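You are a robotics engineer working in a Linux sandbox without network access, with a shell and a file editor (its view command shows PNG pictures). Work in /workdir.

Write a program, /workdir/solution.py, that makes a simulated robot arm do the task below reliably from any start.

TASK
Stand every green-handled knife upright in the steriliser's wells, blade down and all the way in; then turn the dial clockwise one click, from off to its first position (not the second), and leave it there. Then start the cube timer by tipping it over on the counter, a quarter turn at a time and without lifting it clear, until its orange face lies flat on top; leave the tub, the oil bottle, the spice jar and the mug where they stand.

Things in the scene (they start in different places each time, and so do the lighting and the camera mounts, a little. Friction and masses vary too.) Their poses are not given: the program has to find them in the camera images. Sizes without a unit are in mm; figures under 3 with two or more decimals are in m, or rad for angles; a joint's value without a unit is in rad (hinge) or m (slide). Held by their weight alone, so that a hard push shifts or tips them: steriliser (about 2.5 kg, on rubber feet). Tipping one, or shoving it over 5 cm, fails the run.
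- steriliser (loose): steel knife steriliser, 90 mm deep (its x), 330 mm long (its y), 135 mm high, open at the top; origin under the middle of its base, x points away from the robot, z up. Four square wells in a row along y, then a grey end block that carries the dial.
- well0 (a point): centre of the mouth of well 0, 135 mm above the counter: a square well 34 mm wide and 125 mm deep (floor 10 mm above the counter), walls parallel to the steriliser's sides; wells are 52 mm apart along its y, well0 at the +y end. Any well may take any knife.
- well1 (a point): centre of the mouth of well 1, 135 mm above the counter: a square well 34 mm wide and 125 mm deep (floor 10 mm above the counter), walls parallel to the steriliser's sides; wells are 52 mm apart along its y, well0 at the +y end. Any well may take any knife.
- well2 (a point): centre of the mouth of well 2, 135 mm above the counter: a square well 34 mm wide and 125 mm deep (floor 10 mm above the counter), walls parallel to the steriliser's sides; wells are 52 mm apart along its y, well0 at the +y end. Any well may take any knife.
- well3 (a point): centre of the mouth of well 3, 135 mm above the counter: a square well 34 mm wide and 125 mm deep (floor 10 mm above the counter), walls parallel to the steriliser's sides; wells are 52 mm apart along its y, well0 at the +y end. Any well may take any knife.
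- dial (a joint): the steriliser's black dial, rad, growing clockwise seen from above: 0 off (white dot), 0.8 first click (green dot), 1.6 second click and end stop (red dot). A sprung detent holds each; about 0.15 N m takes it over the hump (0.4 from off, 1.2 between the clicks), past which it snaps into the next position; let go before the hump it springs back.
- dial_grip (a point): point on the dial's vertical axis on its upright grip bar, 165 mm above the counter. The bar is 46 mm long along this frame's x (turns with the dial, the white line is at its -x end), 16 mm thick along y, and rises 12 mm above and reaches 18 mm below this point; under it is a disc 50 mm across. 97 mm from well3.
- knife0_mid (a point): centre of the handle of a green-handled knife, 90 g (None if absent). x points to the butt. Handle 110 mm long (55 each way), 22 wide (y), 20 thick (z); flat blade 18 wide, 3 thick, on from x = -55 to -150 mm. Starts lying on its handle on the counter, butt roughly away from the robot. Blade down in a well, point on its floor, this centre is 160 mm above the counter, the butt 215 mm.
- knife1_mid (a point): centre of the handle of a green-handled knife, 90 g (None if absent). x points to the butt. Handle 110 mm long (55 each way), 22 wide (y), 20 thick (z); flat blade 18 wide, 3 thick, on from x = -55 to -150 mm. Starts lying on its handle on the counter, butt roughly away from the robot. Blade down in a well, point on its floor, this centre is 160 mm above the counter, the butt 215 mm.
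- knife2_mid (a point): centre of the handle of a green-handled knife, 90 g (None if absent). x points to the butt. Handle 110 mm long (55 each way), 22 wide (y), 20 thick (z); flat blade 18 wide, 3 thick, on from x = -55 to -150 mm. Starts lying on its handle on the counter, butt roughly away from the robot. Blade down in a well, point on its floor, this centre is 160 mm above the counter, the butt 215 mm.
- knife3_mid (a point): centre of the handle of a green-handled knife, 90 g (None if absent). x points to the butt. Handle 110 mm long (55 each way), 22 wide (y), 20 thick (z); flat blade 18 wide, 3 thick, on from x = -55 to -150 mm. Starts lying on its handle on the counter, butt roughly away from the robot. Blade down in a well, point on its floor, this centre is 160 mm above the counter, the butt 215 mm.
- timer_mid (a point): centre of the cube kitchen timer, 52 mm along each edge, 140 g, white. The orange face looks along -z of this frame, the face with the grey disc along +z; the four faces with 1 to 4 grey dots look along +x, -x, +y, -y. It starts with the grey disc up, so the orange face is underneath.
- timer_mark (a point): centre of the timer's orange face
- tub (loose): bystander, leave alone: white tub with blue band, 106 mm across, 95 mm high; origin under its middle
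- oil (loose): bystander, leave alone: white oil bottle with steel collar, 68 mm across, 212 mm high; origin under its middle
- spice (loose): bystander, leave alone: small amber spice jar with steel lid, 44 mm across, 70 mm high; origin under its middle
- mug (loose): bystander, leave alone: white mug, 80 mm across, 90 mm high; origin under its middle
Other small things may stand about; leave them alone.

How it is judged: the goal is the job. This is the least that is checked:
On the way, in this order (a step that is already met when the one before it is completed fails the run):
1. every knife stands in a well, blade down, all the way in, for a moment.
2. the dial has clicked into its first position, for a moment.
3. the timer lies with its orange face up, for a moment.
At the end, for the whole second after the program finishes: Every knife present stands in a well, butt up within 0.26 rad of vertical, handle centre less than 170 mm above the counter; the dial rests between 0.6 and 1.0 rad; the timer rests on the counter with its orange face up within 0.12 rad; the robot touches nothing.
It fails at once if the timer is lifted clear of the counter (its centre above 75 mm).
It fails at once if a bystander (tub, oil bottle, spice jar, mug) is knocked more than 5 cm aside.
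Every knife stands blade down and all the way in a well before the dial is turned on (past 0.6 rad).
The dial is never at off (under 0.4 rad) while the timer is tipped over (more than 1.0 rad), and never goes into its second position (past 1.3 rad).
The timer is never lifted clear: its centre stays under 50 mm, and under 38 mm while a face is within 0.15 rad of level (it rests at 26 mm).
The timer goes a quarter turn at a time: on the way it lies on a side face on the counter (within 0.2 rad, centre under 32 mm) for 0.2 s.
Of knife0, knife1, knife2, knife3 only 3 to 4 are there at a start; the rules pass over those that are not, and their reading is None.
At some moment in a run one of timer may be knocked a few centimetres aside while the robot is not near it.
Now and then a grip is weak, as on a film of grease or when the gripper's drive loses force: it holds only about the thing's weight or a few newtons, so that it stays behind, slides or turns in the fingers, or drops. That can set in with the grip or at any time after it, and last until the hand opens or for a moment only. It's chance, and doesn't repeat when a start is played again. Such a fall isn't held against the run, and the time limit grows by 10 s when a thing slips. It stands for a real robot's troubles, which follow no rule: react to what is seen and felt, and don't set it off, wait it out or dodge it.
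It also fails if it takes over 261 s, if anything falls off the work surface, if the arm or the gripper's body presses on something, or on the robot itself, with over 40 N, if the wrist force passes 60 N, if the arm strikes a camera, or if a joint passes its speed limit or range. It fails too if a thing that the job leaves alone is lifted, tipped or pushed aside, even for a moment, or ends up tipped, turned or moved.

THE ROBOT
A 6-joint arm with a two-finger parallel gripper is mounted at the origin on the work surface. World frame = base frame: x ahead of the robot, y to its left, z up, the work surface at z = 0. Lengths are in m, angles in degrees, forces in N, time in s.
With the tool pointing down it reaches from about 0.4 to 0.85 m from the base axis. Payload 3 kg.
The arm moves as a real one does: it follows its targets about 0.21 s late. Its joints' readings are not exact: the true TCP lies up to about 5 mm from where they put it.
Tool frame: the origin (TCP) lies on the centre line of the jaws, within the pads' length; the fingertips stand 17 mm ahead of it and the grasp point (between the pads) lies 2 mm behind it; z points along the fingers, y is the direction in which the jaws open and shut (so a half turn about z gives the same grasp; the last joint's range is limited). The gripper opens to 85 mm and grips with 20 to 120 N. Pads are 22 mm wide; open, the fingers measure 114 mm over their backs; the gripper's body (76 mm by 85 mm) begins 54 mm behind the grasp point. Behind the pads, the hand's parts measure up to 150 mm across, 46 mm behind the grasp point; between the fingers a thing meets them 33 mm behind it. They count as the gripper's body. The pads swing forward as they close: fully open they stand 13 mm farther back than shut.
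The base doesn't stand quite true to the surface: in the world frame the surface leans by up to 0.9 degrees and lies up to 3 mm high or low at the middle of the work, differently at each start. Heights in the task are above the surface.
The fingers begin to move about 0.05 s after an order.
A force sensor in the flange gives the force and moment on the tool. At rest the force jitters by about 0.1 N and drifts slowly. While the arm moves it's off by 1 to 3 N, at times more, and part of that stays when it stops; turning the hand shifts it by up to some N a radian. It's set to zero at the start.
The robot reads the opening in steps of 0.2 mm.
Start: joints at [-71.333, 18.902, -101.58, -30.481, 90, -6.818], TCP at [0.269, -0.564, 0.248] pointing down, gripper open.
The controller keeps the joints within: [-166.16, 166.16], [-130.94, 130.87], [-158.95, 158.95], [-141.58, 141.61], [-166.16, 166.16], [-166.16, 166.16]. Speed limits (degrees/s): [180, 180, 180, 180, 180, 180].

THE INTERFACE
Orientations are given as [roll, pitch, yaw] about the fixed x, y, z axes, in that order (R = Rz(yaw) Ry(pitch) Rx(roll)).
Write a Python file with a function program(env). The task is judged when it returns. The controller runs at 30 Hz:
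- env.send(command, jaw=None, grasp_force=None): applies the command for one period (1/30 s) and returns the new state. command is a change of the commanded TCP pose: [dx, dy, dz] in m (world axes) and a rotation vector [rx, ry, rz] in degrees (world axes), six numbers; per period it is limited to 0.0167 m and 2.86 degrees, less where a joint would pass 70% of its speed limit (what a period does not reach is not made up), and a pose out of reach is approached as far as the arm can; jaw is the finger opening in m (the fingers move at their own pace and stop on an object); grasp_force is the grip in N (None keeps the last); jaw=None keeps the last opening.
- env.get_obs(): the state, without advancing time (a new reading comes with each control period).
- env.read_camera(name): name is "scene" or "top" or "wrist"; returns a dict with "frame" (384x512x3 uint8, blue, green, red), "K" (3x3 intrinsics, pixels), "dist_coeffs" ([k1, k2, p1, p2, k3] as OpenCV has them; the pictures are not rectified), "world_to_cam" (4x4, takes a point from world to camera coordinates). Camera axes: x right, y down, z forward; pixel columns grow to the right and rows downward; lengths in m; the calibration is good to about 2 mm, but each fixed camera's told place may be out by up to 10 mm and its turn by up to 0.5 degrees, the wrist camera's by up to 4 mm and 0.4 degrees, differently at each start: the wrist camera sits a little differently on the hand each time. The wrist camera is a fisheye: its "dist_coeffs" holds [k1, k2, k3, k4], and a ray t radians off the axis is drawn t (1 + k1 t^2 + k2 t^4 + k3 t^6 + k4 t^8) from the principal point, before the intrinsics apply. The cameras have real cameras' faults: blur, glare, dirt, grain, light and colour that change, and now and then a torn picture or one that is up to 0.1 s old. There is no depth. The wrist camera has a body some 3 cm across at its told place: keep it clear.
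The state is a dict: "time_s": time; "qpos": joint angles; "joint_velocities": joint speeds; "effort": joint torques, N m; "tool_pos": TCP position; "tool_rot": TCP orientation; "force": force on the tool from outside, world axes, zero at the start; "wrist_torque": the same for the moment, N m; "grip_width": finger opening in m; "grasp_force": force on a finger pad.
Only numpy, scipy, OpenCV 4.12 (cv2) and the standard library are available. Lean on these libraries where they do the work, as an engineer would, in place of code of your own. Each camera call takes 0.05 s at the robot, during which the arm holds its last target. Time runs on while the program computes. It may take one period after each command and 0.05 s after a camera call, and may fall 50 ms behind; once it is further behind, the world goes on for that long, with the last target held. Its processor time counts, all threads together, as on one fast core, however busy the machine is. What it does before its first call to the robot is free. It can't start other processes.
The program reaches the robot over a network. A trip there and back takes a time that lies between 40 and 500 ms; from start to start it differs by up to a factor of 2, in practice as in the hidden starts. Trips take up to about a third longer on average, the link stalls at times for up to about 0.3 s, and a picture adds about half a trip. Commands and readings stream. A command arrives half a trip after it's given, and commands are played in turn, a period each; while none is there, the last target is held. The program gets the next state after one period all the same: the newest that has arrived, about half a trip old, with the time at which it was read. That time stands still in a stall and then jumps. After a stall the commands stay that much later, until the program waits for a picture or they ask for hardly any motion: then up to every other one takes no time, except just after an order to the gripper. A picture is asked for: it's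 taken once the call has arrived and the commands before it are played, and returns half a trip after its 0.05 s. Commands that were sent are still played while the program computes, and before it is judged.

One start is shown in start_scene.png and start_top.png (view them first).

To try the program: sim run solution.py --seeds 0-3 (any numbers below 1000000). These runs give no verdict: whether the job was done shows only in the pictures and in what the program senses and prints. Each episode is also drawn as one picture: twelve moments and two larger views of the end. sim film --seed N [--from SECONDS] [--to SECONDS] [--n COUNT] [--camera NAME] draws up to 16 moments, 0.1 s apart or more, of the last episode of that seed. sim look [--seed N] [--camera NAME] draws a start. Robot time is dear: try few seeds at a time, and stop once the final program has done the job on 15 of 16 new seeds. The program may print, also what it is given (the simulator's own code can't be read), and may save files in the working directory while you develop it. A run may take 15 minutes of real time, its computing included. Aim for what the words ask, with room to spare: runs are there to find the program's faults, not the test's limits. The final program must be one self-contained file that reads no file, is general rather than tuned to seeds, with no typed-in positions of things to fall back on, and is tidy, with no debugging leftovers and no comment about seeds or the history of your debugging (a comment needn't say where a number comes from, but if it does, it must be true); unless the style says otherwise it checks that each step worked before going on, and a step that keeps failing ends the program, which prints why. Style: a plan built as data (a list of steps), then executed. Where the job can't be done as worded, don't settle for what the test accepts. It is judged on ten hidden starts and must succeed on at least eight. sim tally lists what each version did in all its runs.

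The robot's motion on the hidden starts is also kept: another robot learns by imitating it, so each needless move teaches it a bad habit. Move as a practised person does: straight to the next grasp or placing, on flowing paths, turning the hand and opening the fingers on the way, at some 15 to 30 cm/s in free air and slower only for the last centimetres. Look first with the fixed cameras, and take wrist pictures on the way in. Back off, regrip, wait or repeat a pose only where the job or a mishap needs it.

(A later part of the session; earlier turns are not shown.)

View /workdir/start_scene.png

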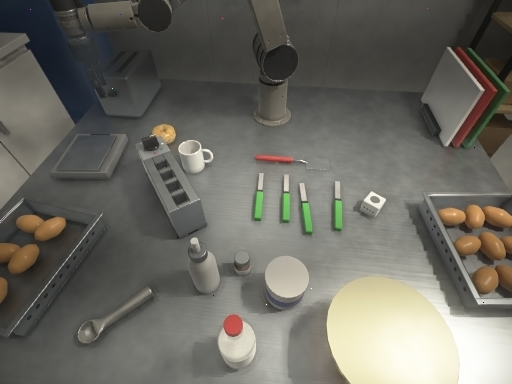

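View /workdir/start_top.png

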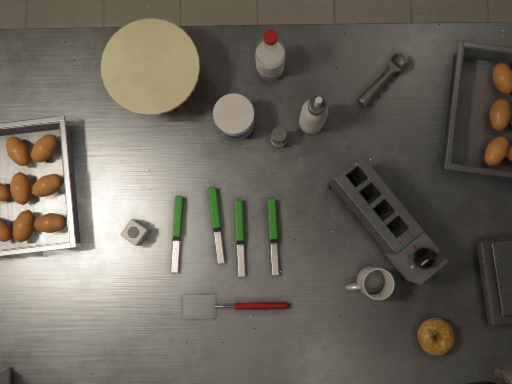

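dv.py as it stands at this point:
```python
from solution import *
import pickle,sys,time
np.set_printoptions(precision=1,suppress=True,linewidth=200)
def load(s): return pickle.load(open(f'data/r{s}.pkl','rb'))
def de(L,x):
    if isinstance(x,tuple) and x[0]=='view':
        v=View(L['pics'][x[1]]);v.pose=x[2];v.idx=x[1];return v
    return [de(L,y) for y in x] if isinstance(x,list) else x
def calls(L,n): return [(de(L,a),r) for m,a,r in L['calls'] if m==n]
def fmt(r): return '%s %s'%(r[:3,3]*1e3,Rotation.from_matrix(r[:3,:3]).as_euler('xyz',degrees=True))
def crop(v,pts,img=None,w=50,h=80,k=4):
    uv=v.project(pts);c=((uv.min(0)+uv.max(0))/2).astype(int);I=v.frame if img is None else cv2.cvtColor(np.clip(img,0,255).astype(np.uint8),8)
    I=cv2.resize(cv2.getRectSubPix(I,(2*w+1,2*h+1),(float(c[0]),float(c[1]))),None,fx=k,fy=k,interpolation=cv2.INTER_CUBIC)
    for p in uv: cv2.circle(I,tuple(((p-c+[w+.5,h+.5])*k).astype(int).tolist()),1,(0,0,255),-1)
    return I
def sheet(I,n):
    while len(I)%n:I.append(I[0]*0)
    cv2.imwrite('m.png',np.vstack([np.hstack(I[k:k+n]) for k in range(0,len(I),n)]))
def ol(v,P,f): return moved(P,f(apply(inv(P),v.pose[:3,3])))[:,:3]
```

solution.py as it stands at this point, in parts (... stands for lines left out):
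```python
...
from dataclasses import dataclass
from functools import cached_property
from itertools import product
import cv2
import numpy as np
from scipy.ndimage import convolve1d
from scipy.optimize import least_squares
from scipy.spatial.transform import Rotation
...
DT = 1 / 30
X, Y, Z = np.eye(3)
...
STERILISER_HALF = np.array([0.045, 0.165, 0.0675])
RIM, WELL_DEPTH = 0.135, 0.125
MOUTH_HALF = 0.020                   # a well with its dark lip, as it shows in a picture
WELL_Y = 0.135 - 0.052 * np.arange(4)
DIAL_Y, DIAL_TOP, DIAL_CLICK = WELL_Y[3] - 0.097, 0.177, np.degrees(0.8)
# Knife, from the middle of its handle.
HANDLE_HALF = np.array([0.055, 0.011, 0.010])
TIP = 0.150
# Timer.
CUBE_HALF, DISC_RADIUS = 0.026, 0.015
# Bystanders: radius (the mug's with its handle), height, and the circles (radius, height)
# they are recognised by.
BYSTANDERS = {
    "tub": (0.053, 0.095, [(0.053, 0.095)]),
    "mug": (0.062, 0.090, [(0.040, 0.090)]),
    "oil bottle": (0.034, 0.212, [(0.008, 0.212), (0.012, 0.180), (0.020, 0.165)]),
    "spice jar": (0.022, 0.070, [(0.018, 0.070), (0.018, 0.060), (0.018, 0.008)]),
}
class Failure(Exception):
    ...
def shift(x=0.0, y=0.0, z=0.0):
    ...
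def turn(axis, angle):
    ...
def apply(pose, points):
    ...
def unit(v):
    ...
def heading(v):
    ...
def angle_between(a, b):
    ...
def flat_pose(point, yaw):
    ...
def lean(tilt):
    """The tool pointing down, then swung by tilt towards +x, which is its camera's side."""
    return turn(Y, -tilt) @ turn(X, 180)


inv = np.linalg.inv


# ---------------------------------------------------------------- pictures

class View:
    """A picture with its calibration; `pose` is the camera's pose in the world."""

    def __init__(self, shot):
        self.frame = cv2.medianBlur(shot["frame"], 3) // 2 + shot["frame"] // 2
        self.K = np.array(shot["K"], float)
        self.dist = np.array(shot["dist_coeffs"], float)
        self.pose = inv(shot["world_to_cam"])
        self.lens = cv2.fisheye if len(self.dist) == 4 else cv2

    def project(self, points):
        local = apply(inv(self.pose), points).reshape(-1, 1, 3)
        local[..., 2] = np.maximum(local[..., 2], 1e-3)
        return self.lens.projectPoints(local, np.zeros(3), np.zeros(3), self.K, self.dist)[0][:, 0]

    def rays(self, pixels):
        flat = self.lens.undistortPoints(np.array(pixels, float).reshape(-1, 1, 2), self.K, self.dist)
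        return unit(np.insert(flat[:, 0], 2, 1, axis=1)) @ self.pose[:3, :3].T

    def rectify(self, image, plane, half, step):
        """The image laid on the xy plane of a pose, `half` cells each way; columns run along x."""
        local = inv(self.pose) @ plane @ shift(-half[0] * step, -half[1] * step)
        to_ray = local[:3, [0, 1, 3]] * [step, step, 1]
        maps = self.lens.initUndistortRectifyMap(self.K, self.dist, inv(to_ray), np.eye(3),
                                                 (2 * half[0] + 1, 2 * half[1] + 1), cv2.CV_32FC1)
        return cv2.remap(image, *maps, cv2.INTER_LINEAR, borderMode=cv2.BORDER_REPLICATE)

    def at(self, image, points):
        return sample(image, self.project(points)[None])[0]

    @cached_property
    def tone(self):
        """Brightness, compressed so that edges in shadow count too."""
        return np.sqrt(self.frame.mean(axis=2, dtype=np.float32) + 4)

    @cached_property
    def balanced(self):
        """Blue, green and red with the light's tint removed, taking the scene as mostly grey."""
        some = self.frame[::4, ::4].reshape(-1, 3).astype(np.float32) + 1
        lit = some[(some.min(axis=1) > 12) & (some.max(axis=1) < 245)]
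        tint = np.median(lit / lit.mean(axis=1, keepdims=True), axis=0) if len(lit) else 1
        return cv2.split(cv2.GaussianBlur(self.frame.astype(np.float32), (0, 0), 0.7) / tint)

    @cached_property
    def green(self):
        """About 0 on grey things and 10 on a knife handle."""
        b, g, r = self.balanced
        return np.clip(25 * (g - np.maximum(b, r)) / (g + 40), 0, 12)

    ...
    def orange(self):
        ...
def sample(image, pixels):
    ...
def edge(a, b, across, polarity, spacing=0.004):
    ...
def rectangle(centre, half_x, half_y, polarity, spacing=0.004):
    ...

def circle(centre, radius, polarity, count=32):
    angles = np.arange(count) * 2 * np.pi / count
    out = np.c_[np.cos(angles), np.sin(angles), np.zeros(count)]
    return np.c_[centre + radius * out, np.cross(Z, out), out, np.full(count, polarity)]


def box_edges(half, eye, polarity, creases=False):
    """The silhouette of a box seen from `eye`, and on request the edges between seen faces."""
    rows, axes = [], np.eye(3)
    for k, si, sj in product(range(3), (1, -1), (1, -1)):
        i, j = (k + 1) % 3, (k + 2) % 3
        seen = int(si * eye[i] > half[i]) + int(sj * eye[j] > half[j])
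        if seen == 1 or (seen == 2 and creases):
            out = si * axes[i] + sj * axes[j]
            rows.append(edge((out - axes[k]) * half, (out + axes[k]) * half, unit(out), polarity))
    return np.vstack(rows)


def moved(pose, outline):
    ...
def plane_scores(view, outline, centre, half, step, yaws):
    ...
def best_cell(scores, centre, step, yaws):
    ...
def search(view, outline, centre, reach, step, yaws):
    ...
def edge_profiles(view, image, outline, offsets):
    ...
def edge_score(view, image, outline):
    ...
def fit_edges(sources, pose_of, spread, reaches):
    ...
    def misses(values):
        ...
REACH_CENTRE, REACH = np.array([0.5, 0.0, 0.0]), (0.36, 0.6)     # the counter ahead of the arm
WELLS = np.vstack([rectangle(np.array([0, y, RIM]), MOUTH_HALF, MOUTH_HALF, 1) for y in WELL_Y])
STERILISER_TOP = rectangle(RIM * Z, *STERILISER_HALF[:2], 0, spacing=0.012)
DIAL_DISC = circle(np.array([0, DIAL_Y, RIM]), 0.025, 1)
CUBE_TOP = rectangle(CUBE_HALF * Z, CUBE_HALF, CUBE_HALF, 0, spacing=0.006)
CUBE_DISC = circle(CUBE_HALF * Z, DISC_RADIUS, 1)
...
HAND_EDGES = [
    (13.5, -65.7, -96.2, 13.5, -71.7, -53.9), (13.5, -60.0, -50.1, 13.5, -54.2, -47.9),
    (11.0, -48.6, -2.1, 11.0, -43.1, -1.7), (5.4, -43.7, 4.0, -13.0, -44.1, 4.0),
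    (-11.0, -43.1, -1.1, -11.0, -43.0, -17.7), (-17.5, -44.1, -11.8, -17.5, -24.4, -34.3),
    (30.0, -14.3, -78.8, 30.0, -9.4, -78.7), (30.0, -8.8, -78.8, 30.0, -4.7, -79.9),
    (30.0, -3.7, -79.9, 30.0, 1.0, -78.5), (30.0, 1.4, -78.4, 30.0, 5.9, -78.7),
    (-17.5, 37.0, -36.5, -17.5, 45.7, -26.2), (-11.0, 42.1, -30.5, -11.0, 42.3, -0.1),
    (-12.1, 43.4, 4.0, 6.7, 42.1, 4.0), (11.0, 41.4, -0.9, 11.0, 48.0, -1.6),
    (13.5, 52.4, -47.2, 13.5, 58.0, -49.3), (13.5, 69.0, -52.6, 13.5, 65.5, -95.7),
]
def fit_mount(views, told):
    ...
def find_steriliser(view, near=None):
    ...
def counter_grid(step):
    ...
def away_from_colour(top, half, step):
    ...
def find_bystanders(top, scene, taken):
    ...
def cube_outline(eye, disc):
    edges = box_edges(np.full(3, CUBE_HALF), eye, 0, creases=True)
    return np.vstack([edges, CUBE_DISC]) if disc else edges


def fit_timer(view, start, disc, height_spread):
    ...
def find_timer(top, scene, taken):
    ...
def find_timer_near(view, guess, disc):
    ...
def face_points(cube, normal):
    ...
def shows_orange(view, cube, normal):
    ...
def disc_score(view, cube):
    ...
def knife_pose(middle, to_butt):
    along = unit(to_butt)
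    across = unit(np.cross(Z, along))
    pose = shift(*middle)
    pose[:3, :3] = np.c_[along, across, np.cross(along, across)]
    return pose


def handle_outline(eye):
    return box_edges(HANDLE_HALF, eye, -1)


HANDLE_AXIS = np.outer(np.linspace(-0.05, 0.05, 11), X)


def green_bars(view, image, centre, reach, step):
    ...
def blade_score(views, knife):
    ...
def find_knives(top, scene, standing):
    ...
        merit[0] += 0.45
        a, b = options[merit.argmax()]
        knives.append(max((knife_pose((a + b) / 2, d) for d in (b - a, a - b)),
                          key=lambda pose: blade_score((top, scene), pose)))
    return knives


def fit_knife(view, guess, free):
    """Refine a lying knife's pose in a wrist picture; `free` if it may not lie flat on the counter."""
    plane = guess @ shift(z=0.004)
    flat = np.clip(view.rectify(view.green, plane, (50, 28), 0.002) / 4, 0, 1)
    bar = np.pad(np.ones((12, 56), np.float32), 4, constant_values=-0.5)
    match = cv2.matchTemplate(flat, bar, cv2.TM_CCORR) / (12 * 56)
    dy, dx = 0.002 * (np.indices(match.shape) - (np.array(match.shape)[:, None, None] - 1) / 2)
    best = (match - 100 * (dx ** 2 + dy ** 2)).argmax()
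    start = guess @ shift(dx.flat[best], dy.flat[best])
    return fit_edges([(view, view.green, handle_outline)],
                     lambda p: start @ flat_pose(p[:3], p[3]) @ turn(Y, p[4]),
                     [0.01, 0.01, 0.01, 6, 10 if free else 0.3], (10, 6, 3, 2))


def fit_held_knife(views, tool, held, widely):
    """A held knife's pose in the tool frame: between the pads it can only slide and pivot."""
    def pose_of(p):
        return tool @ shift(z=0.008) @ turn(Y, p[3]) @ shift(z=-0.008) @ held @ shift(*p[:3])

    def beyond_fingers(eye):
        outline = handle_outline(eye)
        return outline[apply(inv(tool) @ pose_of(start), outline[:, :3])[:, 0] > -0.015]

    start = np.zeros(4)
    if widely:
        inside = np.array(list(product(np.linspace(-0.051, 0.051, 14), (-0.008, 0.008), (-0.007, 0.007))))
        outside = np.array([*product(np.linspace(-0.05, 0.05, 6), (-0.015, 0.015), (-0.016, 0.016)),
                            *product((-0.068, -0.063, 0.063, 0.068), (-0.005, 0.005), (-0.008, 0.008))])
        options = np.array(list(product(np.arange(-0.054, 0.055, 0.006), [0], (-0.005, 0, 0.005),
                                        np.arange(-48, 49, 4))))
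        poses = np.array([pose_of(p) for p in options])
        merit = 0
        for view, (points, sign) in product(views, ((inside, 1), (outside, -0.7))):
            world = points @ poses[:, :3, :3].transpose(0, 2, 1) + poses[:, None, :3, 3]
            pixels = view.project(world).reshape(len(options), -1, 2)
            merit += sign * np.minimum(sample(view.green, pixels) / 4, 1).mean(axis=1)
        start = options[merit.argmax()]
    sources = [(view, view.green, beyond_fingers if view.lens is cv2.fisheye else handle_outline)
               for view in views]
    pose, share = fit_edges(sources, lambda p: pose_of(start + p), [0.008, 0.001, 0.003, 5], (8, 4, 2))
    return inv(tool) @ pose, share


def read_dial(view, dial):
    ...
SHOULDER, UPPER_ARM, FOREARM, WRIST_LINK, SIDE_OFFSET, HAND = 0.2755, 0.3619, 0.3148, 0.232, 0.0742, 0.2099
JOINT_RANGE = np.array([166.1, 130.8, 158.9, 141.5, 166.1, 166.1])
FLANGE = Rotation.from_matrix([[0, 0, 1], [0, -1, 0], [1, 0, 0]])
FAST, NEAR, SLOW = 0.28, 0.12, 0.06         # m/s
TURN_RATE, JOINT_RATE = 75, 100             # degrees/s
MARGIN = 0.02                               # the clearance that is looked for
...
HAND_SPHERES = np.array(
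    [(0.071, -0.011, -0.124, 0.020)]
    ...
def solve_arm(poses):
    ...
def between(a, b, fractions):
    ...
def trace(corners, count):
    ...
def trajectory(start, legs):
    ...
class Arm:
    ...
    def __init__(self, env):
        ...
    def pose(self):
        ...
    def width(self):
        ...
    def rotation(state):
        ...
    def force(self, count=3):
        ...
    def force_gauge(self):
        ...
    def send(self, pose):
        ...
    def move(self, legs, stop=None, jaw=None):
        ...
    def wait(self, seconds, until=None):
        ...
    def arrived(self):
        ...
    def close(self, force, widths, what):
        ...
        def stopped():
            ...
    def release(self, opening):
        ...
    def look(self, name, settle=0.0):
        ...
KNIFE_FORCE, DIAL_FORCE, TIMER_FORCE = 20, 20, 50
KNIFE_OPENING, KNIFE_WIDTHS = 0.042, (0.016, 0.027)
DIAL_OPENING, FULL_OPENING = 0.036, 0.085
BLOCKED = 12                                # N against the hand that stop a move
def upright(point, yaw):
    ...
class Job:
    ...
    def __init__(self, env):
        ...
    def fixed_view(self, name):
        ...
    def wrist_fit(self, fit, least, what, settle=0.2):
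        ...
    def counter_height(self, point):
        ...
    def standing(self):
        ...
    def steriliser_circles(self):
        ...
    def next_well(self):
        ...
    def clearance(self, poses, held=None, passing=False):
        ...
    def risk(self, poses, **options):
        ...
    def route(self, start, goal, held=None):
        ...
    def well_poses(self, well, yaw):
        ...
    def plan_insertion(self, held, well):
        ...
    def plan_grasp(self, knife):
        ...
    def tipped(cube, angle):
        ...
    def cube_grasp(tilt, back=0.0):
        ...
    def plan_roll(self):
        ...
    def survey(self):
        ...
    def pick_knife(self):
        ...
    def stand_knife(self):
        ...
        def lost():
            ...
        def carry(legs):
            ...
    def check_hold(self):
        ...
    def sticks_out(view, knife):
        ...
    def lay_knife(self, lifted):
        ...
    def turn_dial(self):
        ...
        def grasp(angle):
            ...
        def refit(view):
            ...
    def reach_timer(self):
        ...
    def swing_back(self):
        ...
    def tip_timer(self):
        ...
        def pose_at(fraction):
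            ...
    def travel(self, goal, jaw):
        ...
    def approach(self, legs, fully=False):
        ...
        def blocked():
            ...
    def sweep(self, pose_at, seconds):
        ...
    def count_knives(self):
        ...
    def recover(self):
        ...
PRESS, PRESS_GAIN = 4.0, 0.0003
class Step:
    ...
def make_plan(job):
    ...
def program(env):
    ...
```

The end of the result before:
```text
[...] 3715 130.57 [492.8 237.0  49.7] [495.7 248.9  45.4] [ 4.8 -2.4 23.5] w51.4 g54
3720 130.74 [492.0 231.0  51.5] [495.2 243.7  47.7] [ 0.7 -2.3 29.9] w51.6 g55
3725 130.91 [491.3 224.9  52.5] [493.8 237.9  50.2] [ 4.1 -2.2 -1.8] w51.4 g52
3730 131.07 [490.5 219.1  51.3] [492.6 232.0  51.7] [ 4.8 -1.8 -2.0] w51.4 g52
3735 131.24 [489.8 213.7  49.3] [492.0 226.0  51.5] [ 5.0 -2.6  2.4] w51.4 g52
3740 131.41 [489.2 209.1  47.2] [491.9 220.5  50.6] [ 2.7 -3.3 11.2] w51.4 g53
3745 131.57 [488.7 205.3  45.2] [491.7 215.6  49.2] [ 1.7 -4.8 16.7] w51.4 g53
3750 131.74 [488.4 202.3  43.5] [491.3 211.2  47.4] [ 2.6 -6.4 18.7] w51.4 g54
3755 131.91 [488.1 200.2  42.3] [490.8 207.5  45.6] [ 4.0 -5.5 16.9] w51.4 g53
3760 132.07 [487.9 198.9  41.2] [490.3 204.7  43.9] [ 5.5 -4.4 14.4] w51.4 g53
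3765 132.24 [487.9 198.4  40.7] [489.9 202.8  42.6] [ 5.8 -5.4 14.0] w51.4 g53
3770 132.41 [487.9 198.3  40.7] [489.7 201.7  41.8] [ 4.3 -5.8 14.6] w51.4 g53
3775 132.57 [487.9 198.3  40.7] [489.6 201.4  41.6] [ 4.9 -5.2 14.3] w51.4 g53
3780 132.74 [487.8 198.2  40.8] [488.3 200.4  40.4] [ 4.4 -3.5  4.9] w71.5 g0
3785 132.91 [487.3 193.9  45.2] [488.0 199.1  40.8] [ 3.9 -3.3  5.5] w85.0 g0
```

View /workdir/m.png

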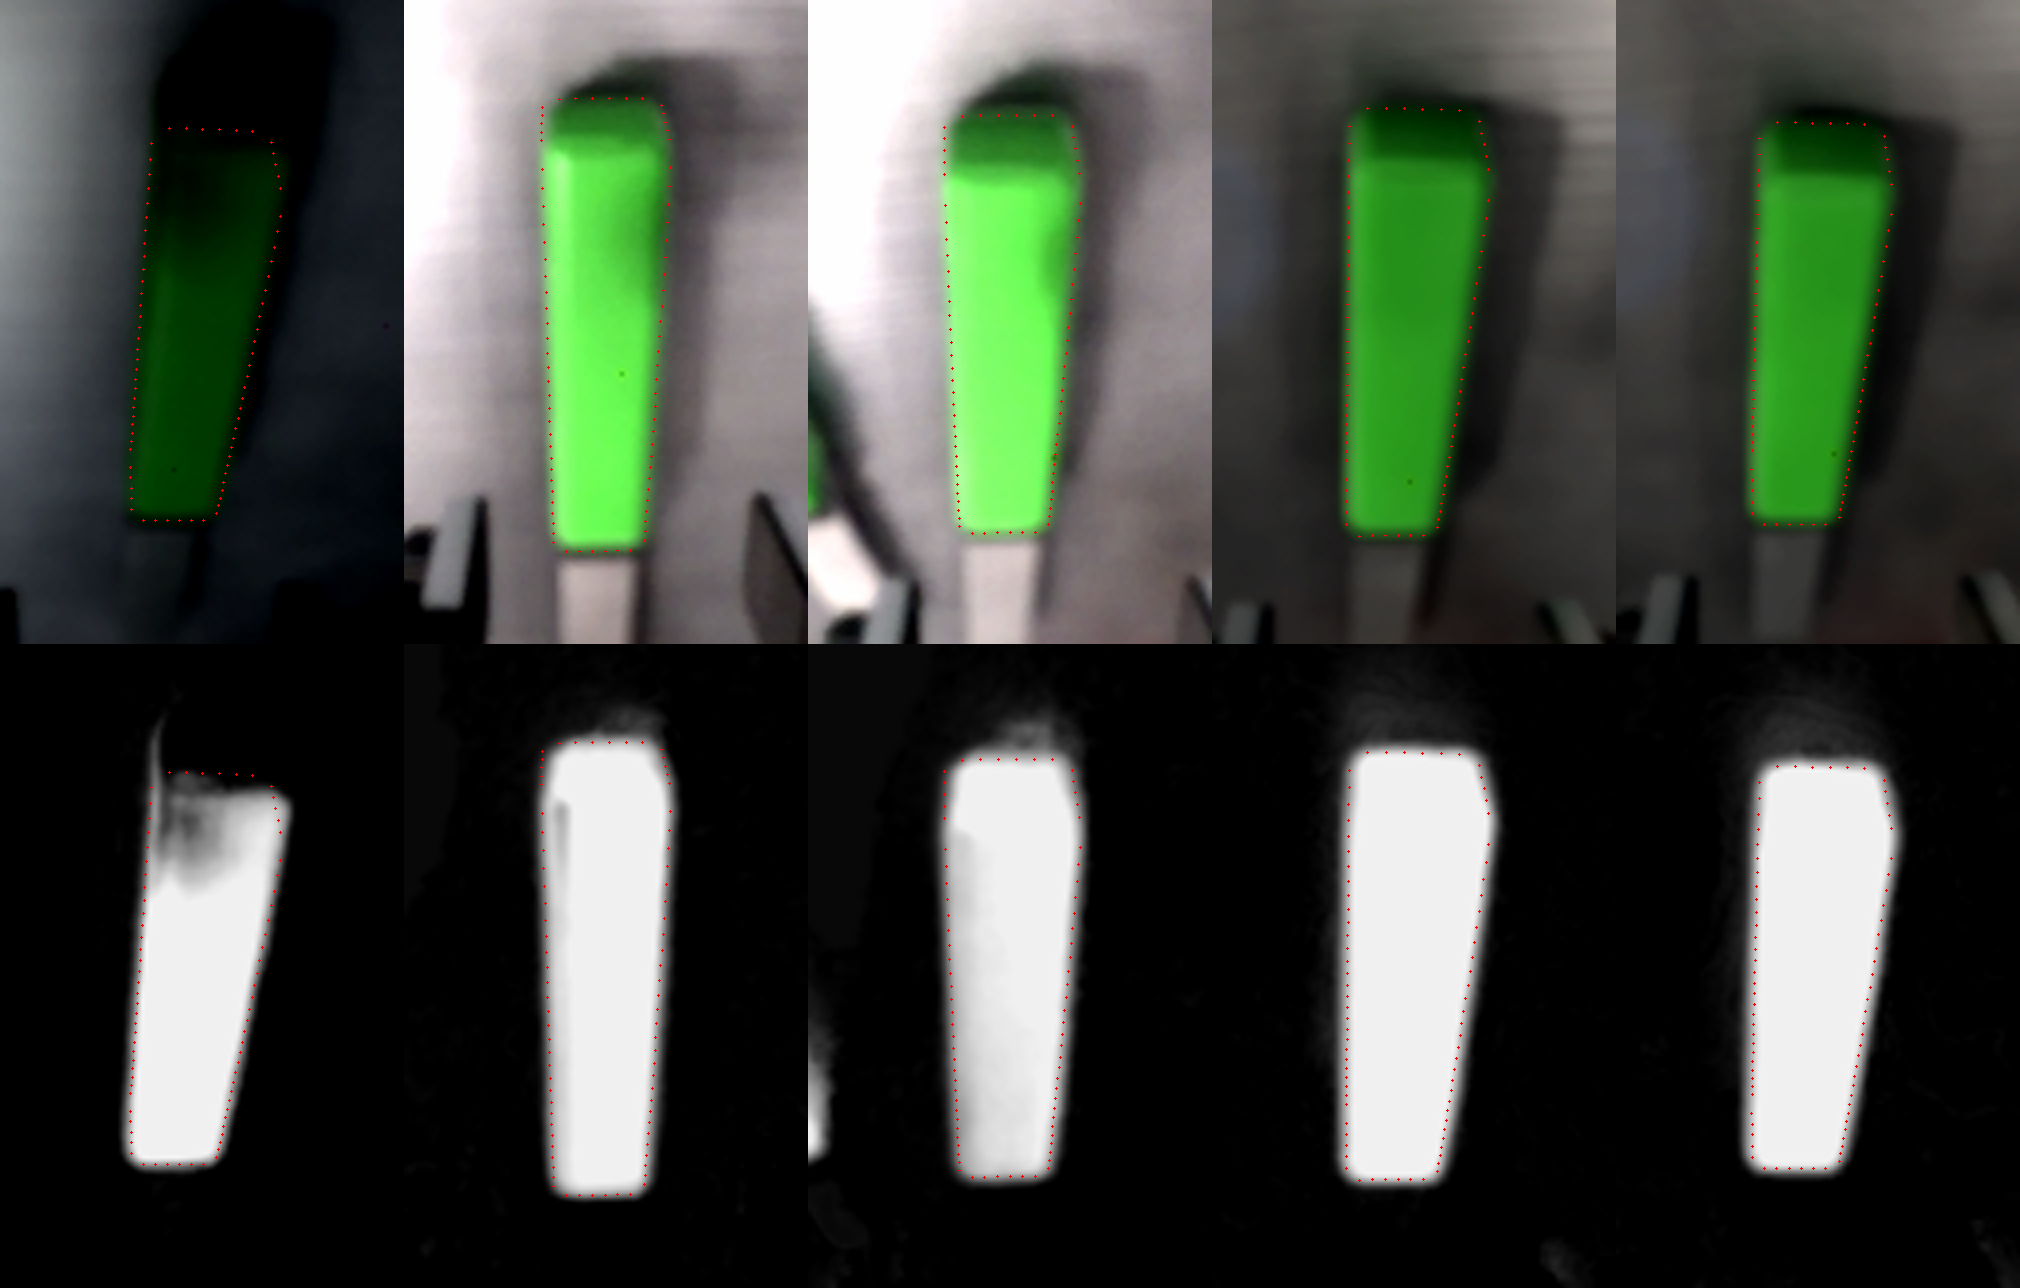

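```bash
cd /workdir; cat > ed.py <<'E'
import re
s=open('/workdir/solution.py').read()
def rep(a,b):
    global s
    assert s.count(a)==1,(s.count(a),a); s=s.replace(a,b)
def span(a,b,new):
    global s
    i=s.index(a);j=s.index(b,i) if b else len(s);s=s[:i]+new+s[j:]
def save(): open('/workdir/solution.py','w').write(s)
E
python3 - <<'E'
from ed import *
span("def box_edges","def moved",'''def box_edges(half, eye, polarity, rounding, creases=False):
    """The silhouette of a rounded box seen from `eye`, and on request the edges between seen faces."""
    rows, axes, core = [], np.eye(3), half - rounding
    for k, si, sj in product(range(3), (1, -1), (1, -1)):
        i, j = (k + 1) % 3, (k + 2) % 3
        seen = int(si * eye[i] > half[i]) + int(sj * eye[j] > half[j])
        if seen == 1 or (seen == 2 and creases):
            out = si * axes[i] + sj * axes[j]
            normal = unit(out if seen == 2 else np.cross(axes[k], eye - out * half))
            normal *= np.sign(normal @ out)
            middle = out * core + rounding * normal
            rows.append(edge(middle - axes[k] * core, middle + axes[k] * core, normal,
                             polarity if seen == 1 else 0, min(0.004, half[k] / 6)))
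    return np.vstack(rows)


''')
rep("eye, 0, creases=True)","eye, 0, 0.002, creases=True)")
rep('''def handle_outline(eye):
    return box_edges(HANDLE_HALF, eye, -1)


HANDLE_AXIS = np.outer(np.linspace(-0.05, 0.05, 11), X)
''','''def handle_outline(eye):
    return box_edges(HANDLE_HALF, eye, -1, HANDLE_ROUNDING)
''')
rep("TIP = 0.150","HANDLE_ROUNDING, TIP = 0.003, 0.150")
rep('''    @cached_property
    def orange''','''    @cached_property
    def chroma(self):
        """Like `green`, but in step with brightness, which keeps blurred edges in their place."""
        b, g, r = self.balanced
        excess = np.maximum(g - np.maximum(b, r), 0)
        return 12 * excess / (cv2.blur(cv2.dilate(excess, np.ones((41, 41))), (15, 15)) + 15)

    @cached_property
    def orange''')
span("def fit_knife","def fit_held",'''def fit_knife(view, guess, flat):
    """Refine a knife's pose in a wrist picture; `flat` if it lies level at about the guessed height."""
    def without_near_end(eye):
        outline = handle_outline(eye)
        return outline[outline[:, 0] * np.sign(eye[0]) < 0.045]

    def with_creases(eye):
        outline = box_edges(HANDLE_HALF, eye, -1, HANDLE_ROUNDING, creases=True)
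        return outline[(outline[:, 9] != 0) | (outline[:, 3] == 0)]

    def refine(start, outline, depth, pitch, reaches):
        sight = (start - view.pose)[:3, 3]
        return fit_edges([(view, view.chroma, outline)],
                         lambda p: shift(*p[2] * unit(sight)) @ start @ flat_pose([*p[:2], 0], p[3]) @ turn(Y, p[4]),
                         [0.01, 0.01, depth, 6, pitch], reaches)

    image = np.clip(view.rectify(view.green, guess @ shift(z=0.006), (50, 28), 0.002) / 4, 0, 1)
    bar = np.pad(np.ones((12, 56), np.float32), 4, constant_values=-0.5)
    match = cv2.matchTemplate(image, bar, cv2.TM_CCORR) / (12 * 56)
    dy, dx = 0.002 * (np.indices(match.shape) - (np.array(match.shape)[:, None, None] - 1) / 2)
    best = (match - 100 * (dx ** 2 + dy ** 2)).argmax()
    # The end that faces the camera may be lost in shadow, so the far end places the handle first.
    placed, _ = refine(guess @ shift(dx.flat[best], dy.flat[best]), without_near_end, 1e-5, 0.01, (10, 5))
    if flat:
        return refine(placed, with_creases, 0.006, 0.01, (5, 3, 2))
    return refine(placed, with_creases, 0.012, 6, (10, 6, 3, 2))


''')
save()
E
cat > t3.py <<'E'
from dv import *
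import solution
for rr in (.002,.003,.004):
 solution.HANDLE_ROUNDING=rr;I=[];print(rr)
 for s in (1,0,2):
  L=load(s)
  for a,r in calls(L,'fit_knife'):
    t=time.time();k,sh=fit_knife(a[0],a[1],True);t=time.time()-t
    print(s,fmt(k),(k-r[0])[:3,3]*1e3,'%.2f %.2f'%(sh,t),[round(1e3*fit_knife(a[0],shift(z=z)@a[1],True)[0][2,3]) for z in(-.007,.007)])
    if rr==.003: I.append(crop(a[0],ol(a[0],k,lambda e:box_edges(HANDLE_HALF,e,-1,rr,True))))
 if I:sheet(I,5)
E
python3 t3.py
```

View /workdir/m.png

```text
0.002
1 [533.8  -2.6   9.5] [-0.   0.  -1.8] [18.6  1.3 10.6] 0.82 0.04 [8, 11]
0 [562.    8.   13.9] [-0.   0.  -2.4] [0.8 0.  0.6] 0.99 0.04 [2, 16]
0 [546.8  89.   13.1] [-0.   0.  -7.1] [3.9 0.  3.2] 1.00 0.04 [-1, 14]
0 [561.8 150.6  13.6] [-0.   0.   3.6] [2.9 0.6 2.4] 1.00 0.04 [3, 15]
0 [562.1 242.   13.8] [ -0.    0.  -10.7] [ 2.4 -0.4  1.6] 0.91 0.04 [7, 15]
2 [551.1   3.2  10.5] [ 0.   0.  -6.6] [ 4.4 -0.2  3.2] 0.91 0.05 [9, 13]
2 [534.7  82.3  10.8] [ 0.   0.  -9.2] [ 4.8 -0.1  3.2] 0.91 0.04 [9, 13]
2 [542.1 163.   11.4] [-0.   0.  -7.3] [ 3.9 -0.2  2.6] 0.90 0.03 [10, 13]
2 [567.1 242.8  11.7] [0.  0.  2.2] [3.7 0.4 2.3] 0.94 0.03 [10, 13]
0.003
1 [534.2  -2.6  10. ] [-0.   0.  -1.7] [19.   1.3 11.2] 0.84 0.03 [8, 11]
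0 [562.9   8.   15. ] [-0.   0.  -2.4] [1.7 0.  1.8] 0.99 0.03 [3, 17]
0 [547.7  88.9  14. ] [-0.   0.  -7.1] [ 4.8 -0.1  4.1] 1.00 0.03 [0, 15]
0 [563.  150.8  14.7] [0.  0.  3.7] [4.  0.7 3.6] 0.99 0.04 [1, 16]
0 [563.4 241.8  14.9] [ -0.    0.  -10.7] [ 3.8 -0.6  2.6] 0.94 0.04 [4, 16]
2 [552.4   3.1  11.7] [ 0.   0.  -6.6] [ 5.7 -0.3  4.3] 0.91 0.04 [6, 13]
2 [536.1  82.1  11.9] [ 0.   0.  -9.1] [ 6.1 -0.3  4.4] 0.93 0.04 [10, 14]
2 [543.5 162.8  12.6] [-0.   0.  -7.3] [ 5.4 -0.4  3.8] 0.91 0.03 [0, 14]
2 [568.4 242.9  12.6] [0.  0.  2.2] [5.  0.5 3.2] 0.93 0.03 [7, 14]
0.004
1 [534.7  -2.6  10.6] [-0.   0.  -1.7] [19.5  1.4 11.8] 0.86 0.04 [6, 12]
0 [563.4   8.   15.8] [-0.   0.  -2.3] [ 2.2 -0.   2.5] 0.98 0.03 [5, 18]
0 [548.6  88.8  14.9] [-0.   0.  -7.1] [ 5.7 -0.2  5. ] 1.00 0.03 [1, 16]
0 [564.  150.9  15.8] [0.  0.  3.8] [5.1 0.8 4.6] 1.00 0.03 [2, 17]
0 [564.2 241.7  15.6] [ -0.    0.  -10.7] [ 4.5 -0.8  3.3] 0.93 0.03 [4, 17]
2 [553.7   3.1  12.8] [ 0.   0.  -6.5] [ 7.  -0.4  5.5] 0.93 0.03 [1, 14]
2 [537.1  82.   12.8] [ 0.   0.  -9.1] [ 7.1 -0.4  5.3] 0.94 0.03 [0, 15]
2 [544.7 162.7  13.7] [ 0.   0.  -7.2] [ 6.6 -0.5  4.8] 0.92 0.03 [0, 15]
2 [569.7 243.   13.6] [0.  0.  2.3] [6.3 0.6 4.2] 0.93 0.03 [5, 15]
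```

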